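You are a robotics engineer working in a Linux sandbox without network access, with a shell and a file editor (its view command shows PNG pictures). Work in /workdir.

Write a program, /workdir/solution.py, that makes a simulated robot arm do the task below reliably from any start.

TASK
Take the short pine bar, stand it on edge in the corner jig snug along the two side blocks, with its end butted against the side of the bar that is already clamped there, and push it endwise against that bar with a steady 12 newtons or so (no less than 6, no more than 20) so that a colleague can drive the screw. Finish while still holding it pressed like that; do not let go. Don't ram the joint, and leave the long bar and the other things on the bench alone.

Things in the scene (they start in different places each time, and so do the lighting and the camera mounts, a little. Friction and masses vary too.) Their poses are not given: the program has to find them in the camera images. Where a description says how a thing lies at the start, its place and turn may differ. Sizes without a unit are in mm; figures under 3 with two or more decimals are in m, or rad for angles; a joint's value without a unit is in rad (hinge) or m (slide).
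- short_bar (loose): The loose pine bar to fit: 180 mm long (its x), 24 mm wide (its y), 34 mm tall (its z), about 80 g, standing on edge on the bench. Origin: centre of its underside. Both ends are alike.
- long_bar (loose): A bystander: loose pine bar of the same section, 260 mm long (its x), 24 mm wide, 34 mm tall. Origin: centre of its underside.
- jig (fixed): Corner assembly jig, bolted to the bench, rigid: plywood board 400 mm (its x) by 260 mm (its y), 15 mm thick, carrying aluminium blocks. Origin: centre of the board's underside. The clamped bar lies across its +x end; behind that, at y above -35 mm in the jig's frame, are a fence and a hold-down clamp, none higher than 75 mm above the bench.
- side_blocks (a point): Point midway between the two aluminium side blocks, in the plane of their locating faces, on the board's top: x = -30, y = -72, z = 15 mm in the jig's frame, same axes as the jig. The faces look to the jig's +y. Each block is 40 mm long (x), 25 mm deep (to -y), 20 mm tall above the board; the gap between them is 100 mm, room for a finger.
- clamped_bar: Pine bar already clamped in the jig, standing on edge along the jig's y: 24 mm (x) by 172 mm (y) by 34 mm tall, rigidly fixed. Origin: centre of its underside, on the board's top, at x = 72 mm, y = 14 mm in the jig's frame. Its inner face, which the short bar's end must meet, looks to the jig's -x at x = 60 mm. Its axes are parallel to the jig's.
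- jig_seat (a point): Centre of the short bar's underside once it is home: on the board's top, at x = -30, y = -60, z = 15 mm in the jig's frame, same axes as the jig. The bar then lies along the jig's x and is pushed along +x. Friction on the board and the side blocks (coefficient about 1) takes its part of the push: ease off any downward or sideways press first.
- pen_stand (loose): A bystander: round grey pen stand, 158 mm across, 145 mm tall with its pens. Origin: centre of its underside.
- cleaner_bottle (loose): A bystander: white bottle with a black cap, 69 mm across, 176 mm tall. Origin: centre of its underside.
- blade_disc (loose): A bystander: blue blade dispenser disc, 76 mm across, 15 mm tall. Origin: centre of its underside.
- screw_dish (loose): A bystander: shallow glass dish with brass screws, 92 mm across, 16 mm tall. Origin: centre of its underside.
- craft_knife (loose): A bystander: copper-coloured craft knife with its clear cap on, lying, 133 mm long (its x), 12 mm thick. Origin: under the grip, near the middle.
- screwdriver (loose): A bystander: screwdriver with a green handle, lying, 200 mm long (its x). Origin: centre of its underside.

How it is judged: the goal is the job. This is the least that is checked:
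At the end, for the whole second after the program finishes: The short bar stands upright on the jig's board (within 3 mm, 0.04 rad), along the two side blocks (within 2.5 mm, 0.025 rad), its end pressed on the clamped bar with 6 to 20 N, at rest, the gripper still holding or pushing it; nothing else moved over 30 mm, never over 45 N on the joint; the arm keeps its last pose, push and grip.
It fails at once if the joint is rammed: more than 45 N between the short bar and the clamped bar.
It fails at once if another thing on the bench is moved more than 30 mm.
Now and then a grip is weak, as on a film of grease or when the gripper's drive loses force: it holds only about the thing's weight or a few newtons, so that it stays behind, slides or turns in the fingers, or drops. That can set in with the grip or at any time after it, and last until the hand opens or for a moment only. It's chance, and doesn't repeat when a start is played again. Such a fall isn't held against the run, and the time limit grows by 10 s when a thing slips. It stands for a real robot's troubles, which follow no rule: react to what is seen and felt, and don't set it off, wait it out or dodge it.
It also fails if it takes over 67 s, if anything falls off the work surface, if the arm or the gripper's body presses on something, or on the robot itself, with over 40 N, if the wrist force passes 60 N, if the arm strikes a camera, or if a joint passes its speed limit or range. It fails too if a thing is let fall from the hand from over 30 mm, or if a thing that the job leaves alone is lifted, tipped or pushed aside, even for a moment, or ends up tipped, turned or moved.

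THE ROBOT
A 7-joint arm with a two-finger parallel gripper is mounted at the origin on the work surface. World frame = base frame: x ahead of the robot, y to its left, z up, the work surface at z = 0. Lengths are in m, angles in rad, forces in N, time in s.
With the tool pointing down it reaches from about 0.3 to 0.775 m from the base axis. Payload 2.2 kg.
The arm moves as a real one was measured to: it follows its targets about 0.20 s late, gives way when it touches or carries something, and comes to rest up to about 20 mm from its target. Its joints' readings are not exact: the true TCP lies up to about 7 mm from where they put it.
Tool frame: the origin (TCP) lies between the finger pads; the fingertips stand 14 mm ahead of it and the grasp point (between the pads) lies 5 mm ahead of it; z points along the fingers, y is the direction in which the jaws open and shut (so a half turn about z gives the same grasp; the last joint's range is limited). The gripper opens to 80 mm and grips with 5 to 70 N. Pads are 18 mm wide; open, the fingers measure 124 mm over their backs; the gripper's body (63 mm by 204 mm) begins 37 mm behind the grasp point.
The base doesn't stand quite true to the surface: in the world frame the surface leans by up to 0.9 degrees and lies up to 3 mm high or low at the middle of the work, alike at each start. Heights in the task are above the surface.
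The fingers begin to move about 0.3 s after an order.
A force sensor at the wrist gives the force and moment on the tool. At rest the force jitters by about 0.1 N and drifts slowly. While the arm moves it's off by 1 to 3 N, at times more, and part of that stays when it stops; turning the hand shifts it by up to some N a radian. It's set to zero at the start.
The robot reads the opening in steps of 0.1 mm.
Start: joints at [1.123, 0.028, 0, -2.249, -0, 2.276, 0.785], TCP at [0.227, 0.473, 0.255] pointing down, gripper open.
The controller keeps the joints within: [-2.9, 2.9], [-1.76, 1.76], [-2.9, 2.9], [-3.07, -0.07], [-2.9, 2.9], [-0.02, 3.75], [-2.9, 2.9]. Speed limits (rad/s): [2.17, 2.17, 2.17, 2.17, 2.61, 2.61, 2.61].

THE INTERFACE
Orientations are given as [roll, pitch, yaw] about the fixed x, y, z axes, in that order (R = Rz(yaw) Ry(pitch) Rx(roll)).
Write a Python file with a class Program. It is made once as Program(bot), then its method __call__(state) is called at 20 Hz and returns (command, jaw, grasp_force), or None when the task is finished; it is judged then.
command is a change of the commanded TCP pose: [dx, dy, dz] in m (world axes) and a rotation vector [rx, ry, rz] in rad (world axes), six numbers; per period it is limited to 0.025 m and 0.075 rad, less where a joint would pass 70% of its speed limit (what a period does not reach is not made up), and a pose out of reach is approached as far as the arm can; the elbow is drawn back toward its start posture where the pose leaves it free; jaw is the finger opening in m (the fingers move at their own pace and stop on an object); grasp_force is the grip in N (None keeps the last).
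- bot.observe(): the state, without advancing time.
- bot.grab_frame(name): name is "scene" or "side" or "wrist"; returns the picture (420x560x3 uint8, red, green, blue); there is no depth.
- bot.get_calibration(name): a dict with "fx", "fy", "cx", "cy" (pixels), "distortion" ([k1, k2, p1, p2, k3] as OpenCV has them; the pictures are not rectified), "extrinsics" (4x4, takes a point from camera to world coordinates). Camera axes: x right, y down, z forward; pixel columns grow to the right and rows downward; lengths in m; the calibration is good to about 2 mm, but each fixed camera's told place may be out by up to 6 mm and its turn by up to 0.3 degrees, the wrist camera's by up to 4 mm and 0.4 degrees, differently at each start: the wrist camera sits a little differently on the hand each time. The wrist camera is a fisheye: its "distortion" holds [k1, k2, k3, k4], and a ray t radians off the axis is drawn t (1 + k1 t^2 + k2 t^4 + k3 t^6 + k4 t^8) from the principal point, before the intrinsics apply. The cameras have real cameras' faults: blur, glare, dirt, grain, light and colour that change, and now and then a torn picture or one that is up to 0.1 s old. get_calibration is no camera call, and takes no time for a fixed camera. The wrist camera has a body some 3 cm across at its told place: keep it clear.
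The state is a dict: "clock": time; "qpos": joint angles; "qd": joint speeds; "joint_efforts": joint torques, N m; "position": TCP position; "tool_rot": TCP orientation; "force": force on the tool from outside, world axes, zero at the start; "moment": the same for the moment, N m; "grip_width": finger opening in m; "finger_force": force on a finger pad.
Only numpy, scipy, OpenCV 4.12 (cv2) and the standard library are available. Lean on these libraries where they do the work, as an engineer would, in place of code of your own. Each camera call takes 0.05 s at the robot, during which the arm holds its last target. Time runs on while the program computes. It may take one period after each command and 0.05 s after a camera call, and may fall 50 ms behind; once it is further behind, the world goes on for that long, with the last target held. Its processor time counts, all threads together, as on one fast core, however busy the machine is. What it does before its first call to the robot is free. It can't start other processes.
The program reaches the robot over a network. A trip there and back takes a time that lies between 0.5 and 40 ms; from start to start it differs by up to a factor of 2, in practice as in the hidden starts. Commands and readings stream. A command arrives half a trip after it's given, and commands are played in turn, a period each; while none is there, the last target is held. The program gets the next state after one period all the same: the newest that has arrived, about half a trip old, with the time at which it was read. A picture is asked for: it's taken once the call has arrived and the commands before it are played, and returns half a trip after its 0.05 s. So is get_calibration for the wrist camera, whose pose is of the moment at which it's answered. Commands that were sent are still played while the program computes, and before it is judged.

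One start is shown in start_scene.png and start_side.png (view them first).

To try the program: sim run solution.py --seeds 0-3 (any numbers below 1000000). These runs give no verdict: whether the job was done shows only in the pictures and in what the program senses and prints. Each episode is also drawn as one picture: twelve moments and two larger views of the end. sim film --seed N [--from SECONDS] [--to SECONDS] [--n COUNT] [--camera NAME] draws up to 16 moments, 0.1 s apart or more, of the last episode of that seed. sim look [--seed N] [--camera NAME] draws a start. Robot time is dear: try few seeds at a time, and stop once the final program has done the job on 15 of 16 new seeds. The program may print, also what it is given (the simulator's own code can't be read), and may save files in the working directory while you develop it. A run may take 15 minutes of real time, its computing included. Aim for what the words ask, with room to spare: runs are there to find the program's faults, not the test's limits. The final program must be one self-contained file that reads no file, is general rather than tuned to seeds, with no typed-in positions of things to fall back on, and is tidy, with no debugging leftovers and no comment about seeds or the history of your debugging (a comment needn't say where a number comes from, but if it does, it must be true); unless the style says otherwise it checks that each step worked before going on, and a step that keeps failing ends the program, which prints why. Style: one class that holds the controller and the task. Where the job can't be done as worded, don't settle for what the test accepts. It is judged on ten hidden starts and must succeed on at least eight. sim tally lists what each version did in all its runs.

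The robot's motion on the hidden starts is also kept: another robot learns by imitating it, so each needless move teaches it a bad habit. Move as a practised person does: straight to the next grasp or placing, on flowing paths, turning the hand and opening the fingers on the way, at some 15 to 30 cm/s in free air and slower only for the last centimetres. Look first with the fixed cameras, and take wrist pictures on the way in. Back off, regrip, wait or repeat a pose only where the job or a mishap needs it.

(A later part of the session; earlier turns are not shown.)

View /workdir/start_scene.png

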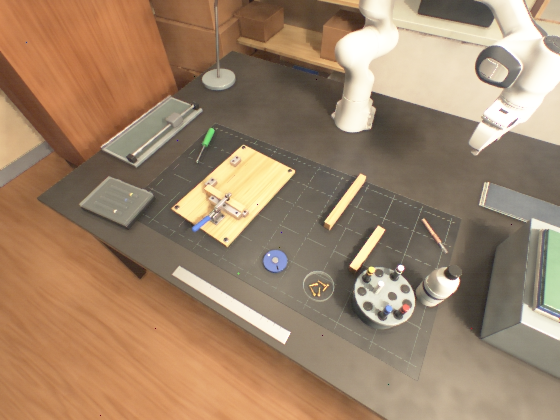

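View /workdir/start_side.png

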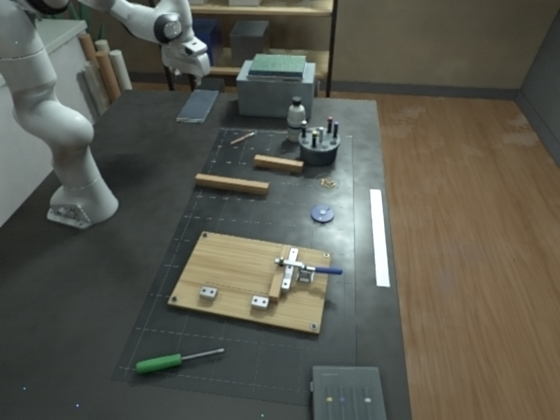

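```bash
cd /workdir; cat vision.py > exp1.py; cat >> exp1.py <<'E'
        self.bot=bot; self.gen=self.run(); self.log=[]; self.pics=[]; self.jaw=0.08
    def __call__(self,st):
        self.st=st
        try: c=next(self.gen)
        except StopIteration:
            import pickle; pickle.dump((self.log,self.pics,self.info),open('/workdir/data/exp1.pkl','wb')); return None
        self.cmd=self.nudged(self.cmd,c); self.log.append((st,self.cmd.copy()))
        return c,self.jaw,50
    def go(self,G,T,hold=1.0):
        d=np.r_[G[:3,3]-self.cmd[:3,3],Rotation.from_matrix(G[:3,:3]@self.cmd[:3,:3].T).as_rotvec()]
        u=np.linspace(0,1,int(T*20)+1); s=u**3*(10-15*u+6*u*u)
        for k in np.diff(s): yield d*k
        for _ in range(int(hold*20)): yield np.zeros(6)
    def snap(self):
        self.pics.append((self.bot.grab_frame('wrist'),self.bot.get_calibration('wrist'),self.bot.observe()))
    def run(self):
        self.cmd=self.pose([0.227,0.473,0.255],np.pi,0,1.123)
        V=[(self.bot.grab_frame(n).astype(np.float32),self.bot.get_calibration(n)) for n in ('scene','side')]
        jig=self.find_jig(V)[0]; bar=self.find_bars(V,jig)[1][0]; self.info=(jig,bar)
        yield np.zeros(6)
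        y=self.yaw_of(bar); p=bar[:3,3]
        yield from self.go(self.pose([p[0],p[1],0.15],np.pi,0,y),1.5); self.snap()
        yield from self.go(self.pose([p[0],p[1],0.09],np.pi,0,y),0.7); self.snap()
        y=self.yaw_of(jig); p=self.apply(jig,[-0.04,-0.05,0])
        yield from self.go(self.pose([p[0],p[1],0.13],np.pi,0,y),2.5); self.snap()
        yield from self.go(self.pose([p[0],p[1],0.085],np.pi,0,y),0.7); self.snap()
        for a in (0,1,2,4,5):
            for sg in (1,-1):
                for _ in range(20): yield np.eye(6)[a]*sg*(0.001 if a<3 else 0.004)
                for _ in range(8): yield np.zeros(6)
E
sim run exp1.py --seeds 1; python3 - <<'E'
import pickle,numpy as np,cv2
from scipy.spatial.transform import Rotation as R
log,pics,info=pickle.load(open('data/exp1.pkl','rb'))
np.set_printoptions(precision=1,suppress=True,linewidth=200,floatmode='fixed')
for st,c in log[::2]:
    print('%.2f'%st['clock'],c[:3,3]*1e3,(st['position']-c[:3,3])*1e3,(R.from_euler('xyz',st['tool_rot'])*R.from_matrix(c[:3,:3]).inv()).as_rotvec()*1e3,st['force'],st['moment']*100)
cv2.imwrite('pics/t.png',np.vstack([np.hstack([p[0] for p in pics[i:i+2]]) for i in (0,2)])[...,::-1])
np.set_printoptions(precision=4)
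for p in pics:
    T=np.eye(4);T[:3,:3]=R.from_euler('xyz',p[2]['tool_rot']).as_matrix();T[:3,3]=p[2]['position'];print(np.linalg.inv(T)@p[1]['extrinsics'])
E
```

View /workdir/pics/t.png

```text
seed 1: ran (25.51 s, 0.44 s of it while the program computed)
  peaks (forces smoothed over 0.04 s; joint_speed as a share of its limit): {'wrist_N': 0.99, 'joint_speed': 0.32}
seed 1 drawn, picture: /workdir/pics/film_17_1.png
1 run
0.00 [227.0 473.0 255.0] [-0.7 -1.9 -3.6] [-7.0  3.3  0.0] [0.0 0.0 0.0] [ 0.3 -0.7  0.2]
0.64 [227.5 472.7 254.7] [-1.2 -1.6 -3.3] [-7.0  3.3  2.2] [0.0 0.1 0.0] [-1.1 -0.1  0.4]
0.74 [230.6 470.9 253.0] [-4.3  0.2 -1.6] [-6.9  3.4 16.3] [ 0.0 -0.1  0.1] [-0.2  0.6  0.2]
0.84 [238.0 466.7 248.9] [-11.6   4.4   2.5] [-6.9  3.5 49.0] [-0.1  0.2  0.2] [ 2.3  0.7 -0.2]
0.94 [250.1 459.7 242.2] [-22.4  10.1   8.4] [-8.3  4.5 98.1] [-0.9  1.2  0.1] [5.4 5.3 2.1]
1.04 [266.7 450.1 233.0] [-34.0  15.7  15.3] [-12.2   7.0 149.0] [-1.1  0.1  1.5] [4.9 7.8 0.6]
1.14 [287.1 438.4 221.7] [-43.9  21.0  21.9] [-13.9   8.3 195.4] [-2.1  0.7 -0.7] [6.8 7.8 1.1]
1.24 [309.8 425.3 209.0] [-51.0  24.9  26.8] [-14.2   8.3 232.3] [-1.0  0.5 -0.0] [ 5.1  5.5 -0.0]
1.34 [333.4 411.8 196.0] [-54.5  26.6  29.6] [-15.0   7.5 255.8] [0.5 0.5 1.3] [4.7 2.9 2.2]
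1.44 [356.1 398.7 183.3] [-54.5  25.8  30.1] [-17.1   5.8 264.0] [ 2.7  1.2 -1.3] [ 2.3 -0.4 -0.3]
1.54 [376.5 386.9 172.0] [-51.4  22.8  28.4] [-18.1   5.4 254.5] [-0.2  0.4  0.7] [ 3.1 -4.3  1.0]
1.64 [393.1 377.4 162.8] [-46.4  16.9  24.0] [-17.8   6.4 228.8] [-1.5  2.4 -1.1] [ 0.3 -5.2  0.6]
1.74 [405.2 370.4 156.1] [-39.3   9.5  18.1] [-17.7   8.0 190.1] [-1.3  0.0 -1.5] [-2.6 -6.5 -0.9]
1.84 [412.5 366.2 152.0] [-30.2   2.4  11.8] [-17.9   9.1 143.9] [0.3 0.1 2.0] [-2.3 -6.8 -0.2]
1.94 [415.7 364.4 150.3] [-20.4  -3.5   5.7] [-18.4   9.7  97.0] [ 1.8  1.0 -0.8] [-2.1 -9.8 -0.7]
2.04 [416.2 364.1 150.0] [-12.2  -7.4   0.6] [-19.1  10.0  58.4] [-0.6  0.1 -0.1] [-0.7 -7.4 -0.9]
2.14 [416.2 364.1 150.0] [-7.3 -9.1 -2.5] [-20.4   9.8  35.7] [-0.2  0.8 -0.6] [ 0.2 -6.3 -1.8]
2.24 [416.2 364.1 150.0] [-5.3 -9.1 -3.7] [-21.3   9.3  25.4] [ 0.4  0.3 -0.3] [ 2.7 -4.3  0.2]
2.34 [416.2 364.1 150.0] [-4.9 -8.3 -3.5] [-20.7   8.5  21.0] [-0.6  0.4 -0.1] [ 2.9 -2.8  0.9]
2.44 [416.2 364.1 150.0] [-5.1 -7.5 -3.2] [-19.5   8.4  18.9] [-0.8  0.4  0.0] [ 4.5 -1.3  0.3]
2.54 [416.2 364.1 150.0] [-5.3 -7.0 -3.2] [-18.4   9.0  17.6] [-0.8  0.4 -0.2] [ 3.3 -0.8  0.2]
2.64 [416.2 364.1 150.0] [-5.4 -6.8 -3.2] [-17.4  10.0  16.5] [-0.6  0.4 -0.0] [ 2.9 -1.3  1.3]
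2.74 [416.2 364.1 150.0] [-5.4 -6.8 -3.3] [-16.4  10.9  15.5] [-0.8  0.1 -0.2] [ 3.0 -1.7 -0.1]
2.84 [416.2 364.1 150.0] [-5.4 -6.8 -3.4] [-15.4  11.9  14.6] [-0.7  0.3 -0.2] [ 3.2 -1.5  0.2]
2.94 [416.2 364.1 150.0] [-5.4 -6.7 -3.4] [-14.4  12.8  13.8] [-1.0  0.2 -0.1] [ 2.4 -1.7  0.8]
3.04 [416.2 364.1 150.0] [-5.5 -6.6 -3.5] [-13.5  13.7  13.1] [-0.8  0.1 -0.1] [ 2.1 -2.4  0.5]
3.20 [416.2 364.1 148.6] [-5.6 -6.3 -2.2] [-12.1  15.0  12.1] [-0.5  0.3 -0.2] [ 2.4 -3.2  1.1]
3.30 [416.2 364.1 141.3] [-5.7 -6.3  5.1] [-11.5  15.6  11.6] [-0.8  0.1 -0.1] [ 1.5 -3.2  0.9]
3.40 [416.2 364.1 127.9] [-5.7 -6.1 18.1] [-10.6  15.8  11.3] [-0.7 -0.1  0.7] [ 1.6 -1.9 -0.9]
3.50 [416.2 364.1 112.1] [-5.3 -5.7 30.9] [-9.2 14.3 11.3] [-0.6  0.3  0.2] [ 2.0 -1.5  1.2]
3.60 [416.2 364.1  98.7] [-4.8 -5.4 35.9] [-8.9 12.2 11.4] [-0.4 -0.2 -0.4] [ 2.7 -2.4 -0.4]
3.70 [416.2 364.1  91.4] [-4.6 -5.6 29.6] [-10.7  10.9  11.9] [-0.6 -0.3 -0.8] [ 3.3 -3.5 -0.0]
3.80 [416.2 364.1  90.0] [-5.2 -6.4 15.4] [-14.2  11.1  12.5] [ 0.5  0.1 -0.4] [ 3.4 -2.9  1.2]
3.90 [416.2 364.1  90.0] [-6.1 -7.5  2.5] [-17.7  12.7  12.9] [-1.4  0.1 -1.2] [ 2.5 -2.0 -0.1]
4.00 [416.2 364.1  90.0] [-6.6 -8.0 -4.3] [-19.5  14.3  12.9] [-1.0  0.2 -1.4] [ 2.5 -1.3  1.1]
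4.10 [416.2 364.1  90.0] [-6.3 -7.6 -5.7] [-18.7  14.6  12.8] [-0.8  0.3 -0.9] [ 2.8 -1.6  1.0]
4.20 [416.2 364.1  90.0] [-5.4 -6.6 -4.8] [-16.3  13.4  12.6] [-0.5 -0.2 -0.1] [ 3.4 -3.5  0.3]
4.30 [416.2 364.1  90.0] [-4.7 -6.0 -4.2] [-14.3  12.7  12.1] [-0.4  0.3  0.0] [ 3.4 -3.6  0.4]
4.40 [416.2 364.1  90.0] [-4.6 -5.7 -4.1] [-13.3  12.9  11.7] [-0.9  0.2 -0.0] [ 3.0 -1.9 -0.3]
4.50 [416.2 364.1  90.0] [-4.6 -5.7 -4.1] [-12.5  13.5  11.1] [-0.7  0.1  0.0] [ 2.1 -2.0  0.6]
4.60 [416.2 364.1  90.0] [-4.7 -5.6 -4.2] [-11.9  14.2  10.6] [-0.6 -0.0 -0.2] [ 2.3 -2.2  0.3]
4.70 [416.2 364.1  90.0] [-4.8 -5.5 -4.2] [-11.3  14.8   9.9] [-0.8 -0.1 -0.3] [ 1.9 -1.5  0.1]
4.80 [416.2 364.1  90.0] [-4.9 -5.5 -4.2] [-10.7  15.4   9.3] [-0.6  0.2 -0.0] [ 1.6 -2.5  0.3]
4.95 [416.2 363.8  90.0] [-5.0 -5.0 -4.3] [-9.9 16.3  8.6] [-0.7 -0.2  0.0] [ 2.0 -2.9  0.2]
5.05 [416.7 361.7  90.2] [-5.6 -3.0 -4.5] [-9.5 16.7  8.2] [-0.7 -0.0  0.1] [ 1.7 -3.0 -0.1]
5.15 [417.9 356.7  90.6] [-6.7  1.9 -4.9] [-9.0 17.1  7.7] [-0.6  0.1  0.4] [ 3.5 -3.2  0.8]
5.25 [420.1 347.7  91.3] [-8.1 10.1 -5.6] [-8.9 17.2  6.2] [-0.8  0.8 -0.5] [ 4.3 -1.9  0.6]
5.35 [423.3 334.2  92.3] [-9.3 21.2 -6.6] [-9.5 16.8  2.0] [-1.0 -0.4  0.2] [ 4.9 -0.9 -0.3]
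5.45 [427.7 315.9  93.7] [-9.9 34.2 -8.5] [-11.1  16.8  -6.6] [-0.5  0.7 -0.1] [ 8.6 -1.9 -0.7]
5.55 [433.2 293.0  95.5] [-10.8  47.4 -11.7] [-12.5  17.9 -12.7] [0.2 0.7 0.5] [11.8 -1.2  0.4]
5.65 [439.7 265.7  97.6] [-11.9  59.7 -14.9] [-13.0  19.6 -15.1] [ 0.3  1.2 -1.4] [11.0 -0.9  0.1]
5.75 [447.2 234.5 100.0] [-12.8  70.2 -17.1] [-13.2  21.0 -15.9] [-0.5  3.1 -1.0] [11.1 -1.9 -0.7]
5.85 [455.4 200.2 102.7] [-13.1  78.3 -18.3] [-14.0  21.3 -16.2] [-0.8  0.7 -0.5] [ 8.9 -1.9 -0.7]
5.95 [464.2 163.4 105.5] [-13.2  83.9 -18.6] [-15.2  21.2 -16.2] [-2.1  0.9 -1.0] [ 8.1 -3.4  1.5]
6.05 [473.3 125.3 108.5] [-13.4  87.2 -18.3] [-16.5  21.0 -15.8] [ 0.2 -1.1  1.5] [ 5.7 -4.1  0.3]
6.15 [482.5  86.6 111.5] [-13.8  88.2 -17.8] [-17.7  21.0 -15.1] [ 0.3  1.0 -0.2] [ 3.8 -3.6  0.8]
6.25 [491.7  48.4 114.5] [-14.2  87.1 -16.9] [-18.4  19.4 -14.1] [-0.4  1.7  1.3] [ 1.9 -3.5  1.0]
6.35 [500.5  11.7 117.3] [-14.4  83.9 -16.0] [-18.9  15.1 -12.9] [-1.6  0.1 -0.8] [ 1.1 -2.9 -0.1]
6.45 [508.7 -22.7 120.0] [-15.1  78.9 -15.2] [-18.6   9.7 -12.5] [ 1.0 -0.3 -1.2] [-0.3 -4.8 -0.5]
6.55 [516.1 -53.9 122.4] [-17.3  72.2 -14.9] [-18.0   4.4 -12.6] [-1.1  1.4  1.2] [-3.8 -1.9  0.4]
6.65 [522.7 -81.2 124.5] [-19.1  64.5 -13.3] [-17.2   0.5 -12.6] [-0.7 -1.9 -0.2] [-4.6 -0.5  1.0]
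6.75 [ 528.1 -104.1  126.3] [-20.0  56.2  -9.7] [-15.6  -2.2 -12.4] [ 0.1 -0.7  0.6] [-5.8  1.3  0.0]
6.85 [ 532.5 -122.3  127.7] [-19.5  47.0  -5.8] [-14.1  -4.6 -12.1] [-0.7  0.3 -0.9] [-6.1  1.5 -0.2]
6.95 [ 535.7 -135.9  128.7] [-18.0  37.3  -3.2] [-13.5  -5.7 -11.5] [-2.5 -0.1  0.8] [-5.5 -0.3  1.2]
7.05 [ 537.9 -144.9  129.4] [-15.9  27.4  -2.0] [-13.8  -5.4 -10.8] [ 0.5 -0.4 -0.4] [-6.1  0.4 -0.2]
7.15 [ 539.1 -149.9  129.8] [-13.6  17.6  -1.8] [-15.1  -4.2 -10.3] [-0.7  1.2  0.1] [-6.3  0.3  0.1]
7.25 [ 539.6 -151.9  130.0] [-11.3   9.0  -2.1] [-16.7  -2.6  -9.9] [-0.7 -0.7 -0.4] [-5.8  0.6  0.5]
7.35 [ 539.7 -152.2  130.0] [-9.3  3.0 -2.6] [-17.3  -1.4  -9.8] [-1.2 -1.0  0.3] [-6.0 -0.0  0.2]
7.45 [ 539.7 -152.2  130.0] [-7.7  0.6 -3.1] [-16.4  -0.9  -9.7] [-0.6 -0.1  0.2] [-3.3  0.7 -0.2]
7.55 [ 539.7 -152.2  130.0] [-6.6  0.7 -3.5] [-14.7  -1.0  -9.3] [-0.9 -0.3 -0.0] [-1.1 -0.2  0.1]
7.65 [ 539.7 -152.2  130.0] [-6.0  1.6 -3.8] [-12.6  -1.4  -8.1] [-0.4 -0.3  0.0] [-0.6  0.6 -0.8]
7.75 [ 539.7 -152.2  130.0] [-5.6  2.4 -3.9] [-10.6  -1.9  -7.4] [-0.4 -0.4  0.5] [-0.6 -0.7 -0.1]
7.85 [ 539.7 -152.2  130.0] [-5.5  2.7 -4.0] [-8.6 -2.4 -7.5] [-0.6  0.3  0.2] [-0.1  0.5 -0.5]
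7.95 [ 539.7 -152.2  130.0] [-5.4  2.8 -4.1] [-6.7 -2.8 -8.0] [-0.1 -0.2  0.3] [-1.7 -0.8 -0.2]
8.05 [ 539.7 -152.2  130.0] [-5.3  2.8 -4.2] [-4.9 -3.3 -8.7] [-0.5  0.0  0.1] [-1.1  0.5 -0.4]
8.15 [ 539.7 -152.2  130.0] [-5.3  2.9 -4.2] [-3.1 -3.7 -9.2] [-0.2 -0.1  0.4] [-2.3 -0.0  0.2]
8.25 [ 539.7 -152.2  130.0] [-5.2  3.0 -4.3] [-1.4 -4.0 -9.6] [-0.7  0.1  0.3] [-2.1  1.1  0.4]
8.35 [ 539.7 -152.2  130.0] [-5.1  3.2 -4.4] [ 0.2 -4.4 -9.8] [-0.6 -0.1  0.2] [-2.9  2.0 -0.2]
8.51 [ 539.7 -152.2  129.0] [-5.0  3.3 -3.4] [ 1.8 -4.7 -9.1] [-0.6 -0.1  0.2] [-2.2  1.2 -0.2]
8.61 [ 539.7 -152.2  123.5] [-5.0  3.3  2.0] [ 2.2 -4.7 -8.4] [-0.7  0.1  0.2] [-2.0  0.5 -0.2]
8.71 [ 539.7 -152.2  113.4] [-5.2  3.3 11.7] [ 2.9 -4.2 -7.7] [-0.6 -0.2  0.4] [-3.0 -0.2  0.2]
8.81 [ 539.7 -152.2  101.6] [-6.0  3.7 21.1] [ 4.9 -0.2 -7.5] [-0.1 -0.2  0.7] [-2.8 -2.1 -0.5]
8.91 [ 539.7 -152.2   91.5] [-7.7  4.2 25.2] [ 7.7  7.8 -7.7] [-1.6 -0.4 -0.3] [-3.0  0.6 -0.3]
9.01 [ 539.7 -152.2   86.0] [-8.9  4.3 21.1] [ 8.0 12.1 -7.8] [-0.8 -0.2 -0.9] [-3.6 -1.0 -0.2]
9.11 [ 539.7 -152.2   85.0] [-9.6  4.3 11.2] [ 7.4 15.2 -7.7] [-1.1 -0.5 -0.1] [-3.1 -1.1 -0.0]
9.21 [ 539.7 -152.2   85.0] [-9.9  4.3  1.9] [ 7.2 18.2 -7.5] [-0.4  0.2  0.3] [-2.7 -1.4  0.9]
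9.31 [ 539.7 -152.2   85.0] [-9.6  4.2 -3.2] [ 7.7 19.9 -7.4] [-0.5  0.5 -0.8] [-3.4 -2.4  0.3]
9.41 [ 539.7 -152.2   85.0] [-8.7  4.1 -4.4] [ 8.1 19.7 -6.8] [-0.7  0.3 -0.6] [-3.1 -2.1 -0.2]
9.51 [ 539.7 -152.2   85.0] [-7.7  3.7 -3.8] [ 7.9 17.7 -5.9] [-0.5 -0.0  0.1] [-3.4 -2.5  1.2]
9.61 [ 539.7 -152.2   85.0] [-7.0  3.5 -3.4] [ 7.8 16.4 -4.8] [-0.6  0.3  0.3] [-3.3 -4.1  0.1]
9.71 [ 539.7 -152.2   85.0] [-6.8  3.3 -3.3] [ 8.0 16.0 -3.7] [-0.3  0.3  0.3] [-2.6 -3.1  1.4]
9.81 [ 539.7 -152.2   85.0] [-6.8  3.2 -3.3] [ 8.1 16.0 -2.5] [-0.6  0.0  0.5] [-3.3 -2.1 -0.1]
9.91 [ 539.7 -152.2   85.0] [-6.9  3.2 -3.4] [ 8.4 16.2 -1.4] [-0.8  0.1  0.1] [-3.7 -2.5  0.4]
10.01 [ 539.7 -152.2   85.0] [-6.9  3.2 -3.4] [ 8.5 16.2 -0.3] [-0.7  0.1 -0.0] [-3.9 -2.0  0.4]
10.11 [ 539.7 -152.2   85.0] [-6.9  3.1 -3.4] [ 8.6 16.2  0.7] [-0.8  0.0  0.3] [-4.1 -2.1  0.4]
10.26 [ 541.7 -152.2   85.0] [-8.9  3.1 -3.4] [ 8.9 16.3  2.2] [-0.4  0.0  0.1] [-3.4 -1.5 -0.0]
10.36 [ 543.7 -152.2   85.0] [-10.8   3.0  -3.4] [ 9.0 16.0  2.9] [-0.4 -0.1  0.1] [-3.7 -0.8  0.4]
10.46 [ 545.7 -152.2   85.0] [-11.9   3.0  -2.8] [ 8.7 14.3  4.2] [-0.3  0.1  0.3] [-4.0 -1.8  0.2]
10.56 [ 547.7 -152.2   85.0] [-12.2   3.1  -2.0] [ 8.2 11.6  5.9] [-0.7 -0.2 -0.5] [-4.1 -0.7 -0.5]
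10.66 [ 549.7 -152.2   85.0] [-12.3   3.2  -1.5] [7.7 9.0 7.2] [-0.7 -0.2  0.0] [-3.2 -0.8 -1.0]
10.76 [ 551.7 -152.2   85.0] [-12.2   3.1  -1.4] [7.1 6.8 7.8] [-0.8  0.1 -0.4] [-3.2  0.0 -0.4]
10.86 [ 553.7 -152.2   85.0] [-12.1   3.1  -1.5] [6.4 4.9 8.2] [-0.5  0.6  0.3] [-3.2 -1.0  1.1]
10.96 [ 555.7 -152.2   85.0] [-12.0   3.1  -1.8] [5.8 3.1 8.4] [-0.6  0.2  0.6] [-3.3  0.8 -0.1]
11.06 [ 557.7 -152.2   85.0] [-11.8   3.1  -2.0] [5.0 1.1 8.5] [-1.1  0.2  0.2] [-3.3  0.2  0.9]
11.16 [ 559.7 -152.2   85.0] [-11.6   3.0  -2.2] [ 4.4 -0.9  8.5] [-0.4 -0.2 -0.3] [-3.3  0.4 -0.2]
11.26 [ 559.7 -152.2   85.0] [-9.3  2.9 -2.3] [ 3.7 -3.0  8.6] [-0.4  0.0  0.1] [-2.3  0.9 -0.5]
11.36 [ 559.7 -152.2   85.0] [-7.3  2.9 -2.5] [ 3.1 -4.8  8.7] [ 0.0  0.2 -0.1] [-2.4  0.0 -0.3]
11.46 [ 559.7 -152.2   85.0] [-6.2  2.8 -2.8] [ 2.8 -5.7  8.6] [-0.2 -0.1  0.0] [-3.3 -0.2 -0.4]
11.56 [ 559.7 -152.2   85.0] [-5.8  2.7 -3.1] [ 2.7 -5.7  8.6] [-0.3 -0.1  0.0] [-2.2  0.2  0.4]
11.66 [ 557.7 -152.2   85.0] [-3.7  2.6 -3.2] [ 2.7 -5.7  8.5] [-0.4 -0.2  0.0] [-2.6  1.5 -0.9]
11.76 [ 555.7 -152.2   85.0] [-1.7  2.5 -3.2] [ 2.7 -5.6  8.5] [-0.3 -0.1 -0.1] [-2.9  1.3 -0.3]
11.86 [ 553.7 -152.2   85.0] [ 0.2  2.1 -3.2] [ 2.6 -5.6  8.4] [-0.6 -0.2  0.1] [-2.8  2.3 -1.6]
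11.96 [ 551.7 -152.2   85.0] [ 2.1  1.7 -3.3] [ 2.6 -5.5  8.2] [-0.2 -0.3  0.1] [-1.8  0.8  0.1]
12.06 [ 549.7 -152.2   85.0] [ 3.9  1.1 -3.3] [ 2.6 -5.3  7.8] [-0.3 -0.2  0.2] [-2.7  0.7 -0.4]
12.16 [ 547.7 -152.2   85.0] [ 5.0  0.7 -3.8] [ 2.9 -4.0  7.4] [-0.1  0.0 -0.2] [-3.8 -0.2 -0.3]
12.26 [ 545.7 -152.2   85.0] [ 5.6  0.5 -4.8] [ 3.5 -1.3  7.0] [-0.6  0.5  0.2] [-3.1  0.1 -0.4]
12.36 [ 543.7 -152.2   85.0] [ 5.9  0.4 -5.9] [4.3 1.8 6.7] [-0.4 -0.1  0.1] [-2.8  0.6 -0.5]
12.46 [ 541.7 -152.2   85.0] [ 6.2  0.3 -7.1] [5.1 5.1 6.3] [-0.6  0.2  0.6] [-2.2 -1.0 -0.5]
12.56 [ 539.7 -152.2   85.0] [ 6.5  0.2 -8.2] [5.9 8.2 5.9] [-0.2  0.0  0.5] [-3.7 -0.8  0.6]
12.66 [ 539.7 -152.2   85.0] [ 4.8  0.1 -9.3] [ 6.7 11.3  5.6] [-0.6  0.2  0.6] [-2.5 -1.9  0.7]
12.76 [ 539.7 -152.2   85.0] [  3.2   0.0 -10.0] [ 7.3 13.8  5.2] [-1.2 -0.1  0.6] [-2.4 -0.0 -0.2]
12.86 [ 539.7 -152.2   85.0] [  2.4   0.0 -10.1] [ 7.7 14.8  5.3] [-0.6  0.1 -0.1] [-3.0 -0.2 -0.1]
12.96 [ 539.7 -152.2   85.0] [ 2.1  0.1 -9.9] [ 7.8 14.8  5.5] [-0.3  0.2  0.1] [-4.2 -2.4 -0.1]
13.06 [ 539.7 -150.2   85.0] [ 2.1 -1.9 -9.6] [ 7.8 14.4  5.9] [-0.5 -0.0  0.1] [-3.7 -1.1 -0.6]
13.16 [ 539.7 -148.2   85.0] [ 2.1 -3.7 -9.5] [ 8.0 14.4  6.5] [-0.7 -0.2  0.2] [-4.2 -2.8  0.4]
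13.26 [ 539.7 -146.2   85.0] [ 2.0 -4.6 -9.6] [ 8.4 14.7  7.1] [-0.1  0.4 -0.1] [-4.6 -2.2 -0.2]
13.36 [ 539.7 -144.2   85.0] [ 2.0 -5.0 -9.6] [ 9.2 15.1  7.4] [-0.2 -0.1  0.1] [-4.9 -2.6  0.7]
13.46 [ 539.7 -142.2   85.0] [ 1.9 -5.1 -9.7] [10.0 15.6  7.5] [-0.4 -0.1  0.3] [-2.5 -2.6  0.3]
13.56 [ 539.7 -140.2   85.0] [ 1.9 -5.2 -9.6] [10.8 16.1  7.4] [-0.3 -0.1  0.2] [-2.7 -2.7 -0.5]
13.66 [ 539.7 -138.2   85.0] [ 1.7 -5.5 -9.6] [11.5 16.6  7.2] [-0.0 -0.1 -0.0] [-3.7 -2.2  0.2]
13.76 [ 539.7 -136.2   85.0] [ 1.6 -5.8 -9.6] [12.2 16.9  7.0] [-0.2  0.2 -0.1] [-3.4 -0.9  0.4]
13.86 [ 539.7 -134.2   85.0] [ 1.4 -6.1 -9.5] [13.0 17.4  6.7] [-0.3  0.3 -0.7] [-3.8 -2.0  0.4]
13.96 [ 539.7 -132.2   85.0] [ 1.3 -6.5 -9.4] [13.6 17.8  6.3] [-0.8  0.4  0.0] [-4.5 -2.1 -0.2]
14.06 [ 539.7 -132.2   85.0] [ 1.2 -4.7 -9.4] [14.2 18.3  6.1] [-0.4 -0.1  0.1] [-4.0 -3.1  0.4]
14.16 [ 539.7 -132.2   85.0] [ 1.1 -3.1 -9.4] [14.5 18.8  6.1] [-0.3  0.4  0.5] [-2.7 -2.2 -0.5]
14.26 [ 539.7 -132.2   85.0] [ 1.0 -2.1 -9.3] [14.6 19.0  6.1] [-0.4 -0.1  0.3] [-2.9 -2.3  0.2]
14.36 [ 539.7 -132.2   85.0] [ 1.0 -1.8 -9.2] [14.6 19.0  6.1] [-0.7  0.0  0.0] [-4.5 -1.2  0.1]
14.46 [ 539.7 -134.2   85.0] [ 0.9  0.1 -9.2] [14.5 19.1  6.0] [-0.7  0.1 -0.2] [-4.8 -2.7  0.1]
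14.56 [ 539.7 -136.2   85.0] [ 0.9  2.2 -9.2] [14.5 19.1  6.0] [-0.7  0.1 -0.1] [-4.6 -1.5 -1.0]
14.66 [ 539.7 -138.2   85.0] [ 0.9  4.1 -9.2] [14.5 19.1  6.0] [-0.6  0.1 -0.2] [-3.7 -2.1  0.4]
14.76 [ 539.7 -140.2   85.0] [ 0.9  6.1 -9.2] [14.5 19.0  6.0] [-0.6  0.3 -0.2] [-3.7 -2.1  0.0]
14.86 [ 539.7 -142.2   85.0] [ 0.8  7.7 -9.2] [14.5 19.0  5.3] [-0.5  0.3  0.1] [-3.1 -2.6  0.9]
14.96 [ 539.7 -144.2   85.0] [ 0.5  8.5 -9.2] [14.4 18.9  3.0] [-0.8 -0.2 -0.2] [-3.6 -3.0  0.3]
15.06 [ 539.7 -146.2   85.0] [ 0.0  8.6 -9.2] [14.2 18.9 -0.0] [-0.4  0.3  0.0] [-3.3 -1.9 -0.3]
15.16 [ 539.7 -148.2   85.0] [-0.5  8.6 -9.2] [13.9 19.0 -3.0] [-0.7 -0.2 -0.0] [-3.9 -2.4 -1.1]
15.26 [ 539.7 -150.2   85.0] [-1.0  8.6 -9.2] [13.5 19.0 -5.9] [-0.4  0.4 -0.6] [-4.5 -2.1  0.3]
15.36 [ 539.7 -152.2   85.0] [-1.4  8.9 -9.2] [13.3 19.1 -8.5] [-0.1 -0.4 -0.0] [-3.3 -2.5 -0.2]
15.46 [ 539.7 -152.2   85.0] [-1.9  7.2 -9.2] [ 12.9  19.1 -11.1] [-0.4 -0.2  0.0] [-3.9 -2.5 -0.4]
15.56 [ 539.7 -152.2   85.0] [-2.3  5.6 -9.2] [ 12.6  19.2 -13.4] [-0.6 -0.2 -0.2] [-4.6 -1.6 -0.4]
15.66 [ 539.7 -152.2   85.0] [-2.5  4.7 -9.2] [ 12.4  19.3 -14.6] [-0.8 -0.0 -0.4] [-4.7 -1.5 -1.0]
15.76 [ 539.7 -152.2   85.0] [-2.6  4.6 -9.2] [ 12.4  19.3 -14.7] [-0.7  0.1 -0.3] [-4.1 -2.1 -0.4]
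15.86 [ 539.7 -152.2   87.0] [ -2.6   4.6 -11.2] [ 12.3  19.3 -14.5] [-0.8  0.2 -0.3] [-4.7 -2.8 -0.9]
15.96 [ 539.7 -152.2   89.0] [ -2.5   4.6 -13.1] [ 12.1  19.1 -14.3] [-0.9 -0.0 -0.2] [-4.3 -2.5 -0.1]
16.06 [ 539.7 -152.2   91.0] [ -2.2   4.5 -14.3] [ 11.6  17.9 -14.1] [-1.0 -0.6 -0.5] [-4.8 -1.9 -0.4]
16.16 [ 539.7 -152.2   93.0] [ -1.5   4.3 -14.8] [ 10.8  15.2 -14.0] [-0.7  0.3 -0.1] [-3.2 -1.0 -0.7]
16.26 [ 539.7 -152.2   95.0] [ -0.7   4.0 -14.8] [  9.9  11.8 -13.8] [-0.6  0.4 -0.0] [-3.0 -0.8  0.7]
16.36 [ 539.7 -152.2   97.0] [  0.2   3.8 -14.7] [  8.9   8.3 -13.5] [-0.8  0.1 -0.2] [-3.4 -0.1 -0.6]
16.46 [ 539.7 -152.2   99.0] [  1.1   3.6 -14.8] [  7.9   4.9 -13.4] [-0.5  0.1 -0.3] [-2.9 -0.4  1.9]
16.56 [ 539.7 -152.2  101.0] [  1.9   3.3 -14.9] [  7.0   1.7 -13.2] [-0.6  0.0 -0.6] [-3.1  0.1 -0.4]
16.66 [ 539.7 -152.2  103.0] [  2.6   3.1 -15.1] [  6.0  -1.4 -13.1] [-0.9 -0.1  0.1] [-3.8 -0.4  0.1]
16.76 [ 539.7 -152.2  105.0] [  3.1   3.0 -15.3] [  5.6  -3.1 -12.8] [-0.6  0.1  0.0] [-2.8  0.2 -0.1]
16.86 [ 539.7 -152.2  105.0] [  3.3   2.9 -13.5] [  5.4  -3.6 -12.7] [-0.3  0.3 -0.5] [-2.8  1.4  0.7]
16.96 [ 539.7 -152.2  105.0] [  3.5   2.9 -11.6] [  5.4  -3.8 -12.6] [-0.5 -0.0  0.5] [-2.4  1.2 -0.3]
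17.06 [ 539.7 -152.2  105.0] [  3.7   2.9 -10.4] [  5.2  -4.3 -12.4] [-0.7 -0.1  0.1] [-2.9  1.1  1.0]
17.16 [ 539.7 -152.2  105.0] [ 3.8  2.8 -9.9] [  5.2  -4.4 -12.4] [-0.5  0.2  0.2] [-2.3  1.4  0.9]
17.26 [ 539.7 -152.2  103.0] [ 3.7  2.8 -8.0] [  5.2  -4.1 -12.3] [-0.7  0.1  0.0] [-3.3  1.6  0.1]
17.36 [ 539.7 -152.2  101.0] [ 3.7  2.8 -6.0] [  5.1  -4.0 -12.3] [-0.5  0.1 -0.0] [-2.2  1.5 -0.1]
17.46 [ 539.7 -152.2   99.0] [ 3.5  2.8 -4.1] [  5.2  -3.7 -12.3] [-0.4  0.1  0.2] [-4.1  0.2  0.2]
17.56 [ 539.7 -152.2   97.0] [ 3.0  2.9 -2.5] [  5.4  -2.6 -12.3] [-0.6  0.3 -0.1] [-2.9  0.3  0.1]
17.66 [ 539.7 -152.2   95.0] [ 2.1  3.1 -1.1] [  5.8  -1.0 -12.3] [-0.8  0.1 -0.3] [-3.4  1.0  0.6]
17.76 [ 539.7 -152.2   93.0] [1.2 3.2 0.2] [  6.3   0.9 -12.3] [-0.6  0.4 -0.0] [-3.2  0.3  0.4]
17.86 [ 539.7 -152.2   91.0] [0.4 3.5 1.5] [  6.7   2.7 -12.2] [0.1 0.4 0.5] [-3.3 -1.0  0.4]
17.96 [ 539.7 -152.2   89.0] [-0.3  3.6  2.5] [  7.2   4.8 -12.3] [-0.6  0.3 -0.3] [-3.7 -0.6 -0.2]
18.06 [ 539.7 -152.2   87.0] [-1.0  3.7  2.9] [  7.9   7.6 -12.3] [-0.2  0.4 -0.0] [-3.3 -0.6  0.6]
18.16 [ 539.7 -152.2   85.0] [-1.8  4.0  3.0] [  8.7  10.9 -12.3] [-0.4 -0.1  0.3] [-4.9 -1.6 -0.6]
18.26 [ 539.7 -152.2   85.0] [-2.6  4.1  1.0] [  9.6  14.3 -12.3] [0.1 0.0 0.3] [-4.1 -2.1 -0.5]
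18.36 [ 539.7 -152.2   85.0] [-3.3  4.2 -0.8] [ 10.1  16.6 -12.4] [-0.6 -0.0  0.2] [-3.6 -0.8 -0.1]
18.46 [ 539.7 -152.2   85.0] [-3.6  4.3 -1.9] [ 10.3  17.6 -12.2] [-0.9 -0.2  0.0] [-3.3 -1.1 -0.9]
18.56 [ 539.7 -152.2   85.0] [-3.6  4.3 -2.2] [ 10.3  17.8 -12.3] [-0.8 -0.1 -0.1] [-4.2 -1.5 -0.8]
18.66 [ 539.7 -152.2   85.0] [-3.6  4.3 -2.2] [ 10.2   9.7 -12.3] [-0.6 -0.0  0.1] [-4.3 -1.9 -0.9]
18.76 [ 539.7 -152.2   85.0] [-3.6  4.3 -2.2] [ 10.0   1.9 -11.9] [-0.6 -0.2  0.1] [-3.7 -2.3 -0.4]
18.86 [ 539.7 -152.2   85.0] [-3.6  4.2 -2.2] [  9.1  -6.0 -10.5] [-0.5 -0.2  0.1] [-5.0 -4.3 -0.6]
18.96 [ 539.7 -152.2   85.0] [-3.7  4.2 -2.2] [  8.1 -13.5  -8.7] [-0.4 -0.4  0.1] [-3.4 -2.9 -0.9]
19.06 [ 539.7 -152.2   85.0] [-3.9  4.2 -2.6] [  7.3 -20.5  -6.8] [-0.5 -0.5 -0.2] [-4.5 -3.8 -0.3]
19.16 [ 539.7 -152.2   85.0] [-4.7  4.3 -3.0] [  7.4 -23.9  -4.9] [-1.0 -0.5 -0.1] [-3.1 -3.5  0.4]
19.26 [ 539.7 -152.2   85.0] [-5.3  4.4 -3.1] [  8.1 -25.2  -3.1] [-0.2 -0.4 -0.1] [-3.4 -3.7 -0.0]
19.36 [ 539.7 -152.2   85.0] [-5.5  4.4 -3.0] [  9.1 -26.2  -1.3] [-0.0  0.0 -0.3] [-3.4 -5.0 -0.3]
19.46 [ 539.7 -152.2   85.0] [-5.6  4.4 -2.8] [ 10.0 -26.8   0.3] [-0.1 -0.4  0.0] [-4.0 -6.3 -0.3]
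19.56 [ 539.7 -152.2   85.0] [-5.6  4.3 -2.7] [ 11.0 -27.4   2.0] [-0.3 -0.3 -0.2] [-4.0 -7.3 -0.7]
19.66 [ 539.7 -152.2   85.0] [-5.6  4.2 -2.6] [ 12.1 -19.9   3.7] [-1.0 -0.1  0.2] [-4.0 -8.6 -0.1]
19.76 [ 539.7 -152.2   85.0] [-5.4  4.1 -2.6] [ 12.9 -13.9   4.9] [-0.5 -0.3 -0.0] [-4.0 -9.2 -0.1]
19.86 [ 539.7 -152.2   85.0] [-5.0  4.0 -2.7] [ 13.1 -11.7   5.5] [-0.5 -0.4 -0.2] [-5.1 -9.8 -0.4]
19.96 [ 539.7 -152.2   85.0] [-4.9  3.9 -2.9] [ 13.2 -10.7   5.7] [-0.5 -0.2 -0.1] [-3.9 -9.9  0.6]
20.06 [ 539.7 -152.2   85.0] [-4.9  3.9 -3.1] [13.3 -2.3  5.9] [-0.8 -0.1 -0.1] [-4.2 -8.7 -0.1]
20.16 [ 539.7 -152.2   85.0] [-4.8  3.9 -3.1] [13.2  5.7  5.9] [-0.6 -0.1 -0.1] [-5.3 -8.8  0.7]
20.26 [ 539.7 -152.2   85.0] [-4.9  3.9 -3.2] [13.2 13.8  6.0] [-0.6 -0.2 -0.2] [ -4.5 -10.4  -0.2]
20.36 [ 539.7 -152.2   85.0] [-4.9  3.9 -3.2] [13.2 21.8  5.9] [-0.8 -0.1 -0.2] [ -4.2 -10.1   0.7]
20.46 [ 539.7 -152.2   85.0] [-4.8  3.9 -3.1] [13.1 29.3  6.1] [-0.4 -0.2 -0.6] [-3.5 -7.7 -0.7]
20.56 [ 539.7 -152.2   85.0] [-3.8  3.6 -2.8] [11.8 33.0  6.1] [-0.4 -0.4  0.1] [-2.8 -9.3 -0.4]
20.66 [ 539.7 -152.2   85.0] [-2.5  3.3 -2.3] [10.1 34.6  6.2] [-0.6 -0.7  0.1] [-3.5 -9.0 -0.8]
20.76 [ 539.7 -152.2   85.0] [-1.3  3.0 -2.0] [ 8.0 35.3  6.4] [-0.7 -0.4  0.1] [-3.5 -8.6 -0.1]
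20.86 [ 539.7 -152.2   85.0] [-0.8  2.7 -2.3] [ 6.1 36.3  6.2] [-0.6 -0.4 -0.3] [-2.2 -7.1  0.0]
20.96 [ 539.7 -152.2   85.0] [-0.6  2.3 -2.9] [ 4.2 37.3  5.7] [-0.6  0.1 -0.2] [-2.1 -4.7  1.3]
21.06 [ 539.7 -152.2   85.0] [-0.5  1.9 -3.6] [ 2.3 30.4  5.0] [-0.6 -0.3  0.1] [-2.7 -4.5 -1.0]
21.16 [ 539.7 -152.2   85.0] [-0.6  1.5 -4.1] [ 0.8 24.8  4.2] [-0.2 -0.0 -0.4] [-2.2 -2.8 -0.3]
21.26 [ 539.7 -152.2   85.0] [-0.9  1.3 -4.5] [ 0.3 22.9  3.9] [-0.4  0.1 -0.3] [-2.5 -2.2  0.0]
21.36 [ 539.7 -152.2   85.0] [-0.9  1.3 -4.6] [ 0.1 22.1  3.8] [-0.4  0.1 -0.1] [-1.0 -2.1  0.9]
21.46 [ 539.7 -152.2   85.0] [-0.8  1.2 -4.6] [-0.1 21.8 -4.3] [-0.5  0.2  0.1] [-2.1 -3.2 -0.1]
21.56 [ 539.7 -152.2   85.0] [-0.8  1.3 -4.6] [ -0.2  21.6 -12.2] [-0.4  0.1  0.1] [-2.2 -2.7 -0.2]
21.66 [ 539.7 -152.2   85.0] [-0.8  1.2 -4.6] [ -0.3  21.6 -20.2] [-0.4  0.1  0.0] [-1.9 -3.2  0.9]
21.76 [ 539.7 -152.2   85.0] [-0.8  1.3 -4.6] [ -0.4  21.6 -27.1] [-0.3  0.2  0.2] [-2.1 -4.0 -0.4]
21.86 [ 539.7 -152.2   85.0] [-0.8  1.3 -4.6] [ -0.4  21.7 -30.4] [-0.4  0.3  0.5] [-2.4 -3.9  0.9]
21.96 [ 539.7 -152.2   85.0] [-0.8  1.3 -4.6] [ -0.4  21.7 -31.9] [-0.7  0.0 -0.2] [-1.7 -2.8 -0.1]
22.06 [ 539.7 -152.2   85.0] [-0.8  1.4 -4.6] [ -0.2  21.6 -32.8] [-0.3 -0.1 -0.1] [-2.0 -2.1  1.3]
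22.16 [ 539.7 -152.2   85.0] [-0.7  1.5 -4.6] [  0.2  21.4 -33.3] [-0.3  0.2 -0.1] [-1.7 -2.5  0.7]
22.26 [ 539.7 -152.2   85.0] [-0.8  1.5 -4.6] [  0.7  21.4 -33.8] [-0.0  0.1  0.1] [-2.5 -3.3  0.3]
22.36 [ 539.7 -152.2   85.0] [-0.7  1.5 -4.6] [  1.1  21.2 -34.2] [-0.5 -0.1  0.1] [-2.4 -2.6  0.1]
22.46 [ 539.7 -152.2   85.0] [-0.7  1.6 -4.6] [  1.6  21.1 -26.5] [-0.3 -0.2  0.1] [-2.6 -2.8 -0.2]
22.56 [ 539.7 -152.2   85.0] [-0.7  1.6 -4.6] [  2.1  21.0 -20.2] [-0.3  0.0  0.4] [-2.2 -3.0  1.4]
22.66 [ 539.7 -152.2   85.0] [-0.7  1.5 -4.6] [  2.2  20.9 -17.3] [-0.5  0.1  0.4] [-2.8 -1.9  0.3]
22.76 [ 539.7 -152.2   85.0] [-0.8  1.5 -4.6] [  2.2  21.0 -15.9] [-0.5  0.1  0.3] [-2.7 -3.4  1.1]
22.86 [ 539.7 -152.2   85.0] [-0.7  1.5 -4.6] [ 2.3 20.9 -7.4] [-0.3  0.3  0.4] [-2.6 -3.2  1.2]
22.96 [ 539.7 -152.2   85.0] [-0.7  1.6 -4.6] [ 2.4 20.9  0.8] [-0.5  0.3  0.3] [-3.6 -3.1  1.0]
23.06 [ 539.7 -152.2   85.0] [-0.7  1.5 -4.6] [ 2.5 20.8  8.8] [-0.5  0.3  0.3] [-2.8 -2.8  0.1]
23.16 [ 539.7 -152.2   85.0] [-0.7  1.5 -4.6] [ 2.6 20.9 16.7] [-0.3  0.2  0.3] [-2.6 -2.9  0.8]
23.26 [ 539.7 -152.2   85.0] [-0.8  1.5 -4.6] [ 2.7 20.9 24.6] [-0.3  0.3  0.2] [-2.4 -2.4  0.4]
23.36 [ 539.7 -152.2   85.0] [-0.8  1.3 -4.6] [ 2.7 20.8 31.0] [-0.6  0.2  0.3] [-3.2 -3.7  0.4]
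23.46 [ 539.7 -152.2   85.0] [-0.8  1.3 -4.6] [ 2.7 20.8 34.1] [-0.4  0.3  0.2] [-2.7 -3.6 -0.3]
23.56 [ 539.7 -152.2   85.0] [-0.8  1.3 -4.6] [ 2.7 20.8 35.6] [-0.6  0.4  0.0] [-2.1 -3.7  1.0]
23.66 [ 539.7 -152.2   85.0] [-0.8  1.3 -4.6] [ 2.7 20.8 36.4] [-0.5 -0.0  0.1] [-2.6 -3.2  0.8]
23.76 [ 539.7 -152.2   85.0] [-0.8  1.3 -4.6] [ 2.8 20.8 36.9] [-0.2  0.0  0.0] [-3.0 -3.7 -0.4]
23.86 [ 539.7 -152.2   85.0] [-0.8  1.3 -4.6] [ 2.7 20.8 29.4] [-0.4  0.0  0.0] [-2.7 -4.0  0.5]
23.96 [ 539.7 -152.2   85.0] [-0.8  1.3 -4.6] [ 2.6 20.9 23.1] [-0.1  0.2 -0.2] [-2.3 -1.9 -0.1]
24.06 [ 539.7 -152.2   85.0] [-0.8  1.3 -4.6] [ 2.6 20.8 20.2] [-0.5  0.1 -0.3] [-3.1 -2.3  0.2]
24.16 [ 539.7 -152.2   85.0] [-0.8  1.3 -4.6] [ 2.6 20.8 19.0] [-0.6 -0.0 -0.0] [-2.8 -2.9  0.3]
[[-0.0008 -0.9432 -0.3321  0.0719]
 [ 1.0000 -0.0006 -0.0009  0.0079]
 [ 0.0007 -0.3321  0.9432 -0.0792]
 [ 0.0000  0.0000  0.0000  1.0000]]
[[-0.0008 -0.9433 -0.3321  0.0719]
 [ 1.0000 -0.0005 -0.0009  0.0079]
 [ 0.0007 -0.3321  0.9433 -0.0792]
 [ 0.0000  0.0000  0.0000  1.0000]]
[[-0.0008 -0.9432 -0.3321  0.0719]
 [ 1.0000 -0.0006 -0.0009  0.0080]
 [ 0.0007 -0.3321  0.9432 -0.0792]
 [ 0.0000  0.0000  0.0000  1.0000]]
[[-0.0009 -0.9432 -0.3321  0.0719]
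 [ 1.0000 -0.0006 -0.0009  0.0079]
 [ 0.0007 -0.3321  0.9432 -0.0792]
 [ 0.0000  0.0000  0.0000  1.0000]]
```

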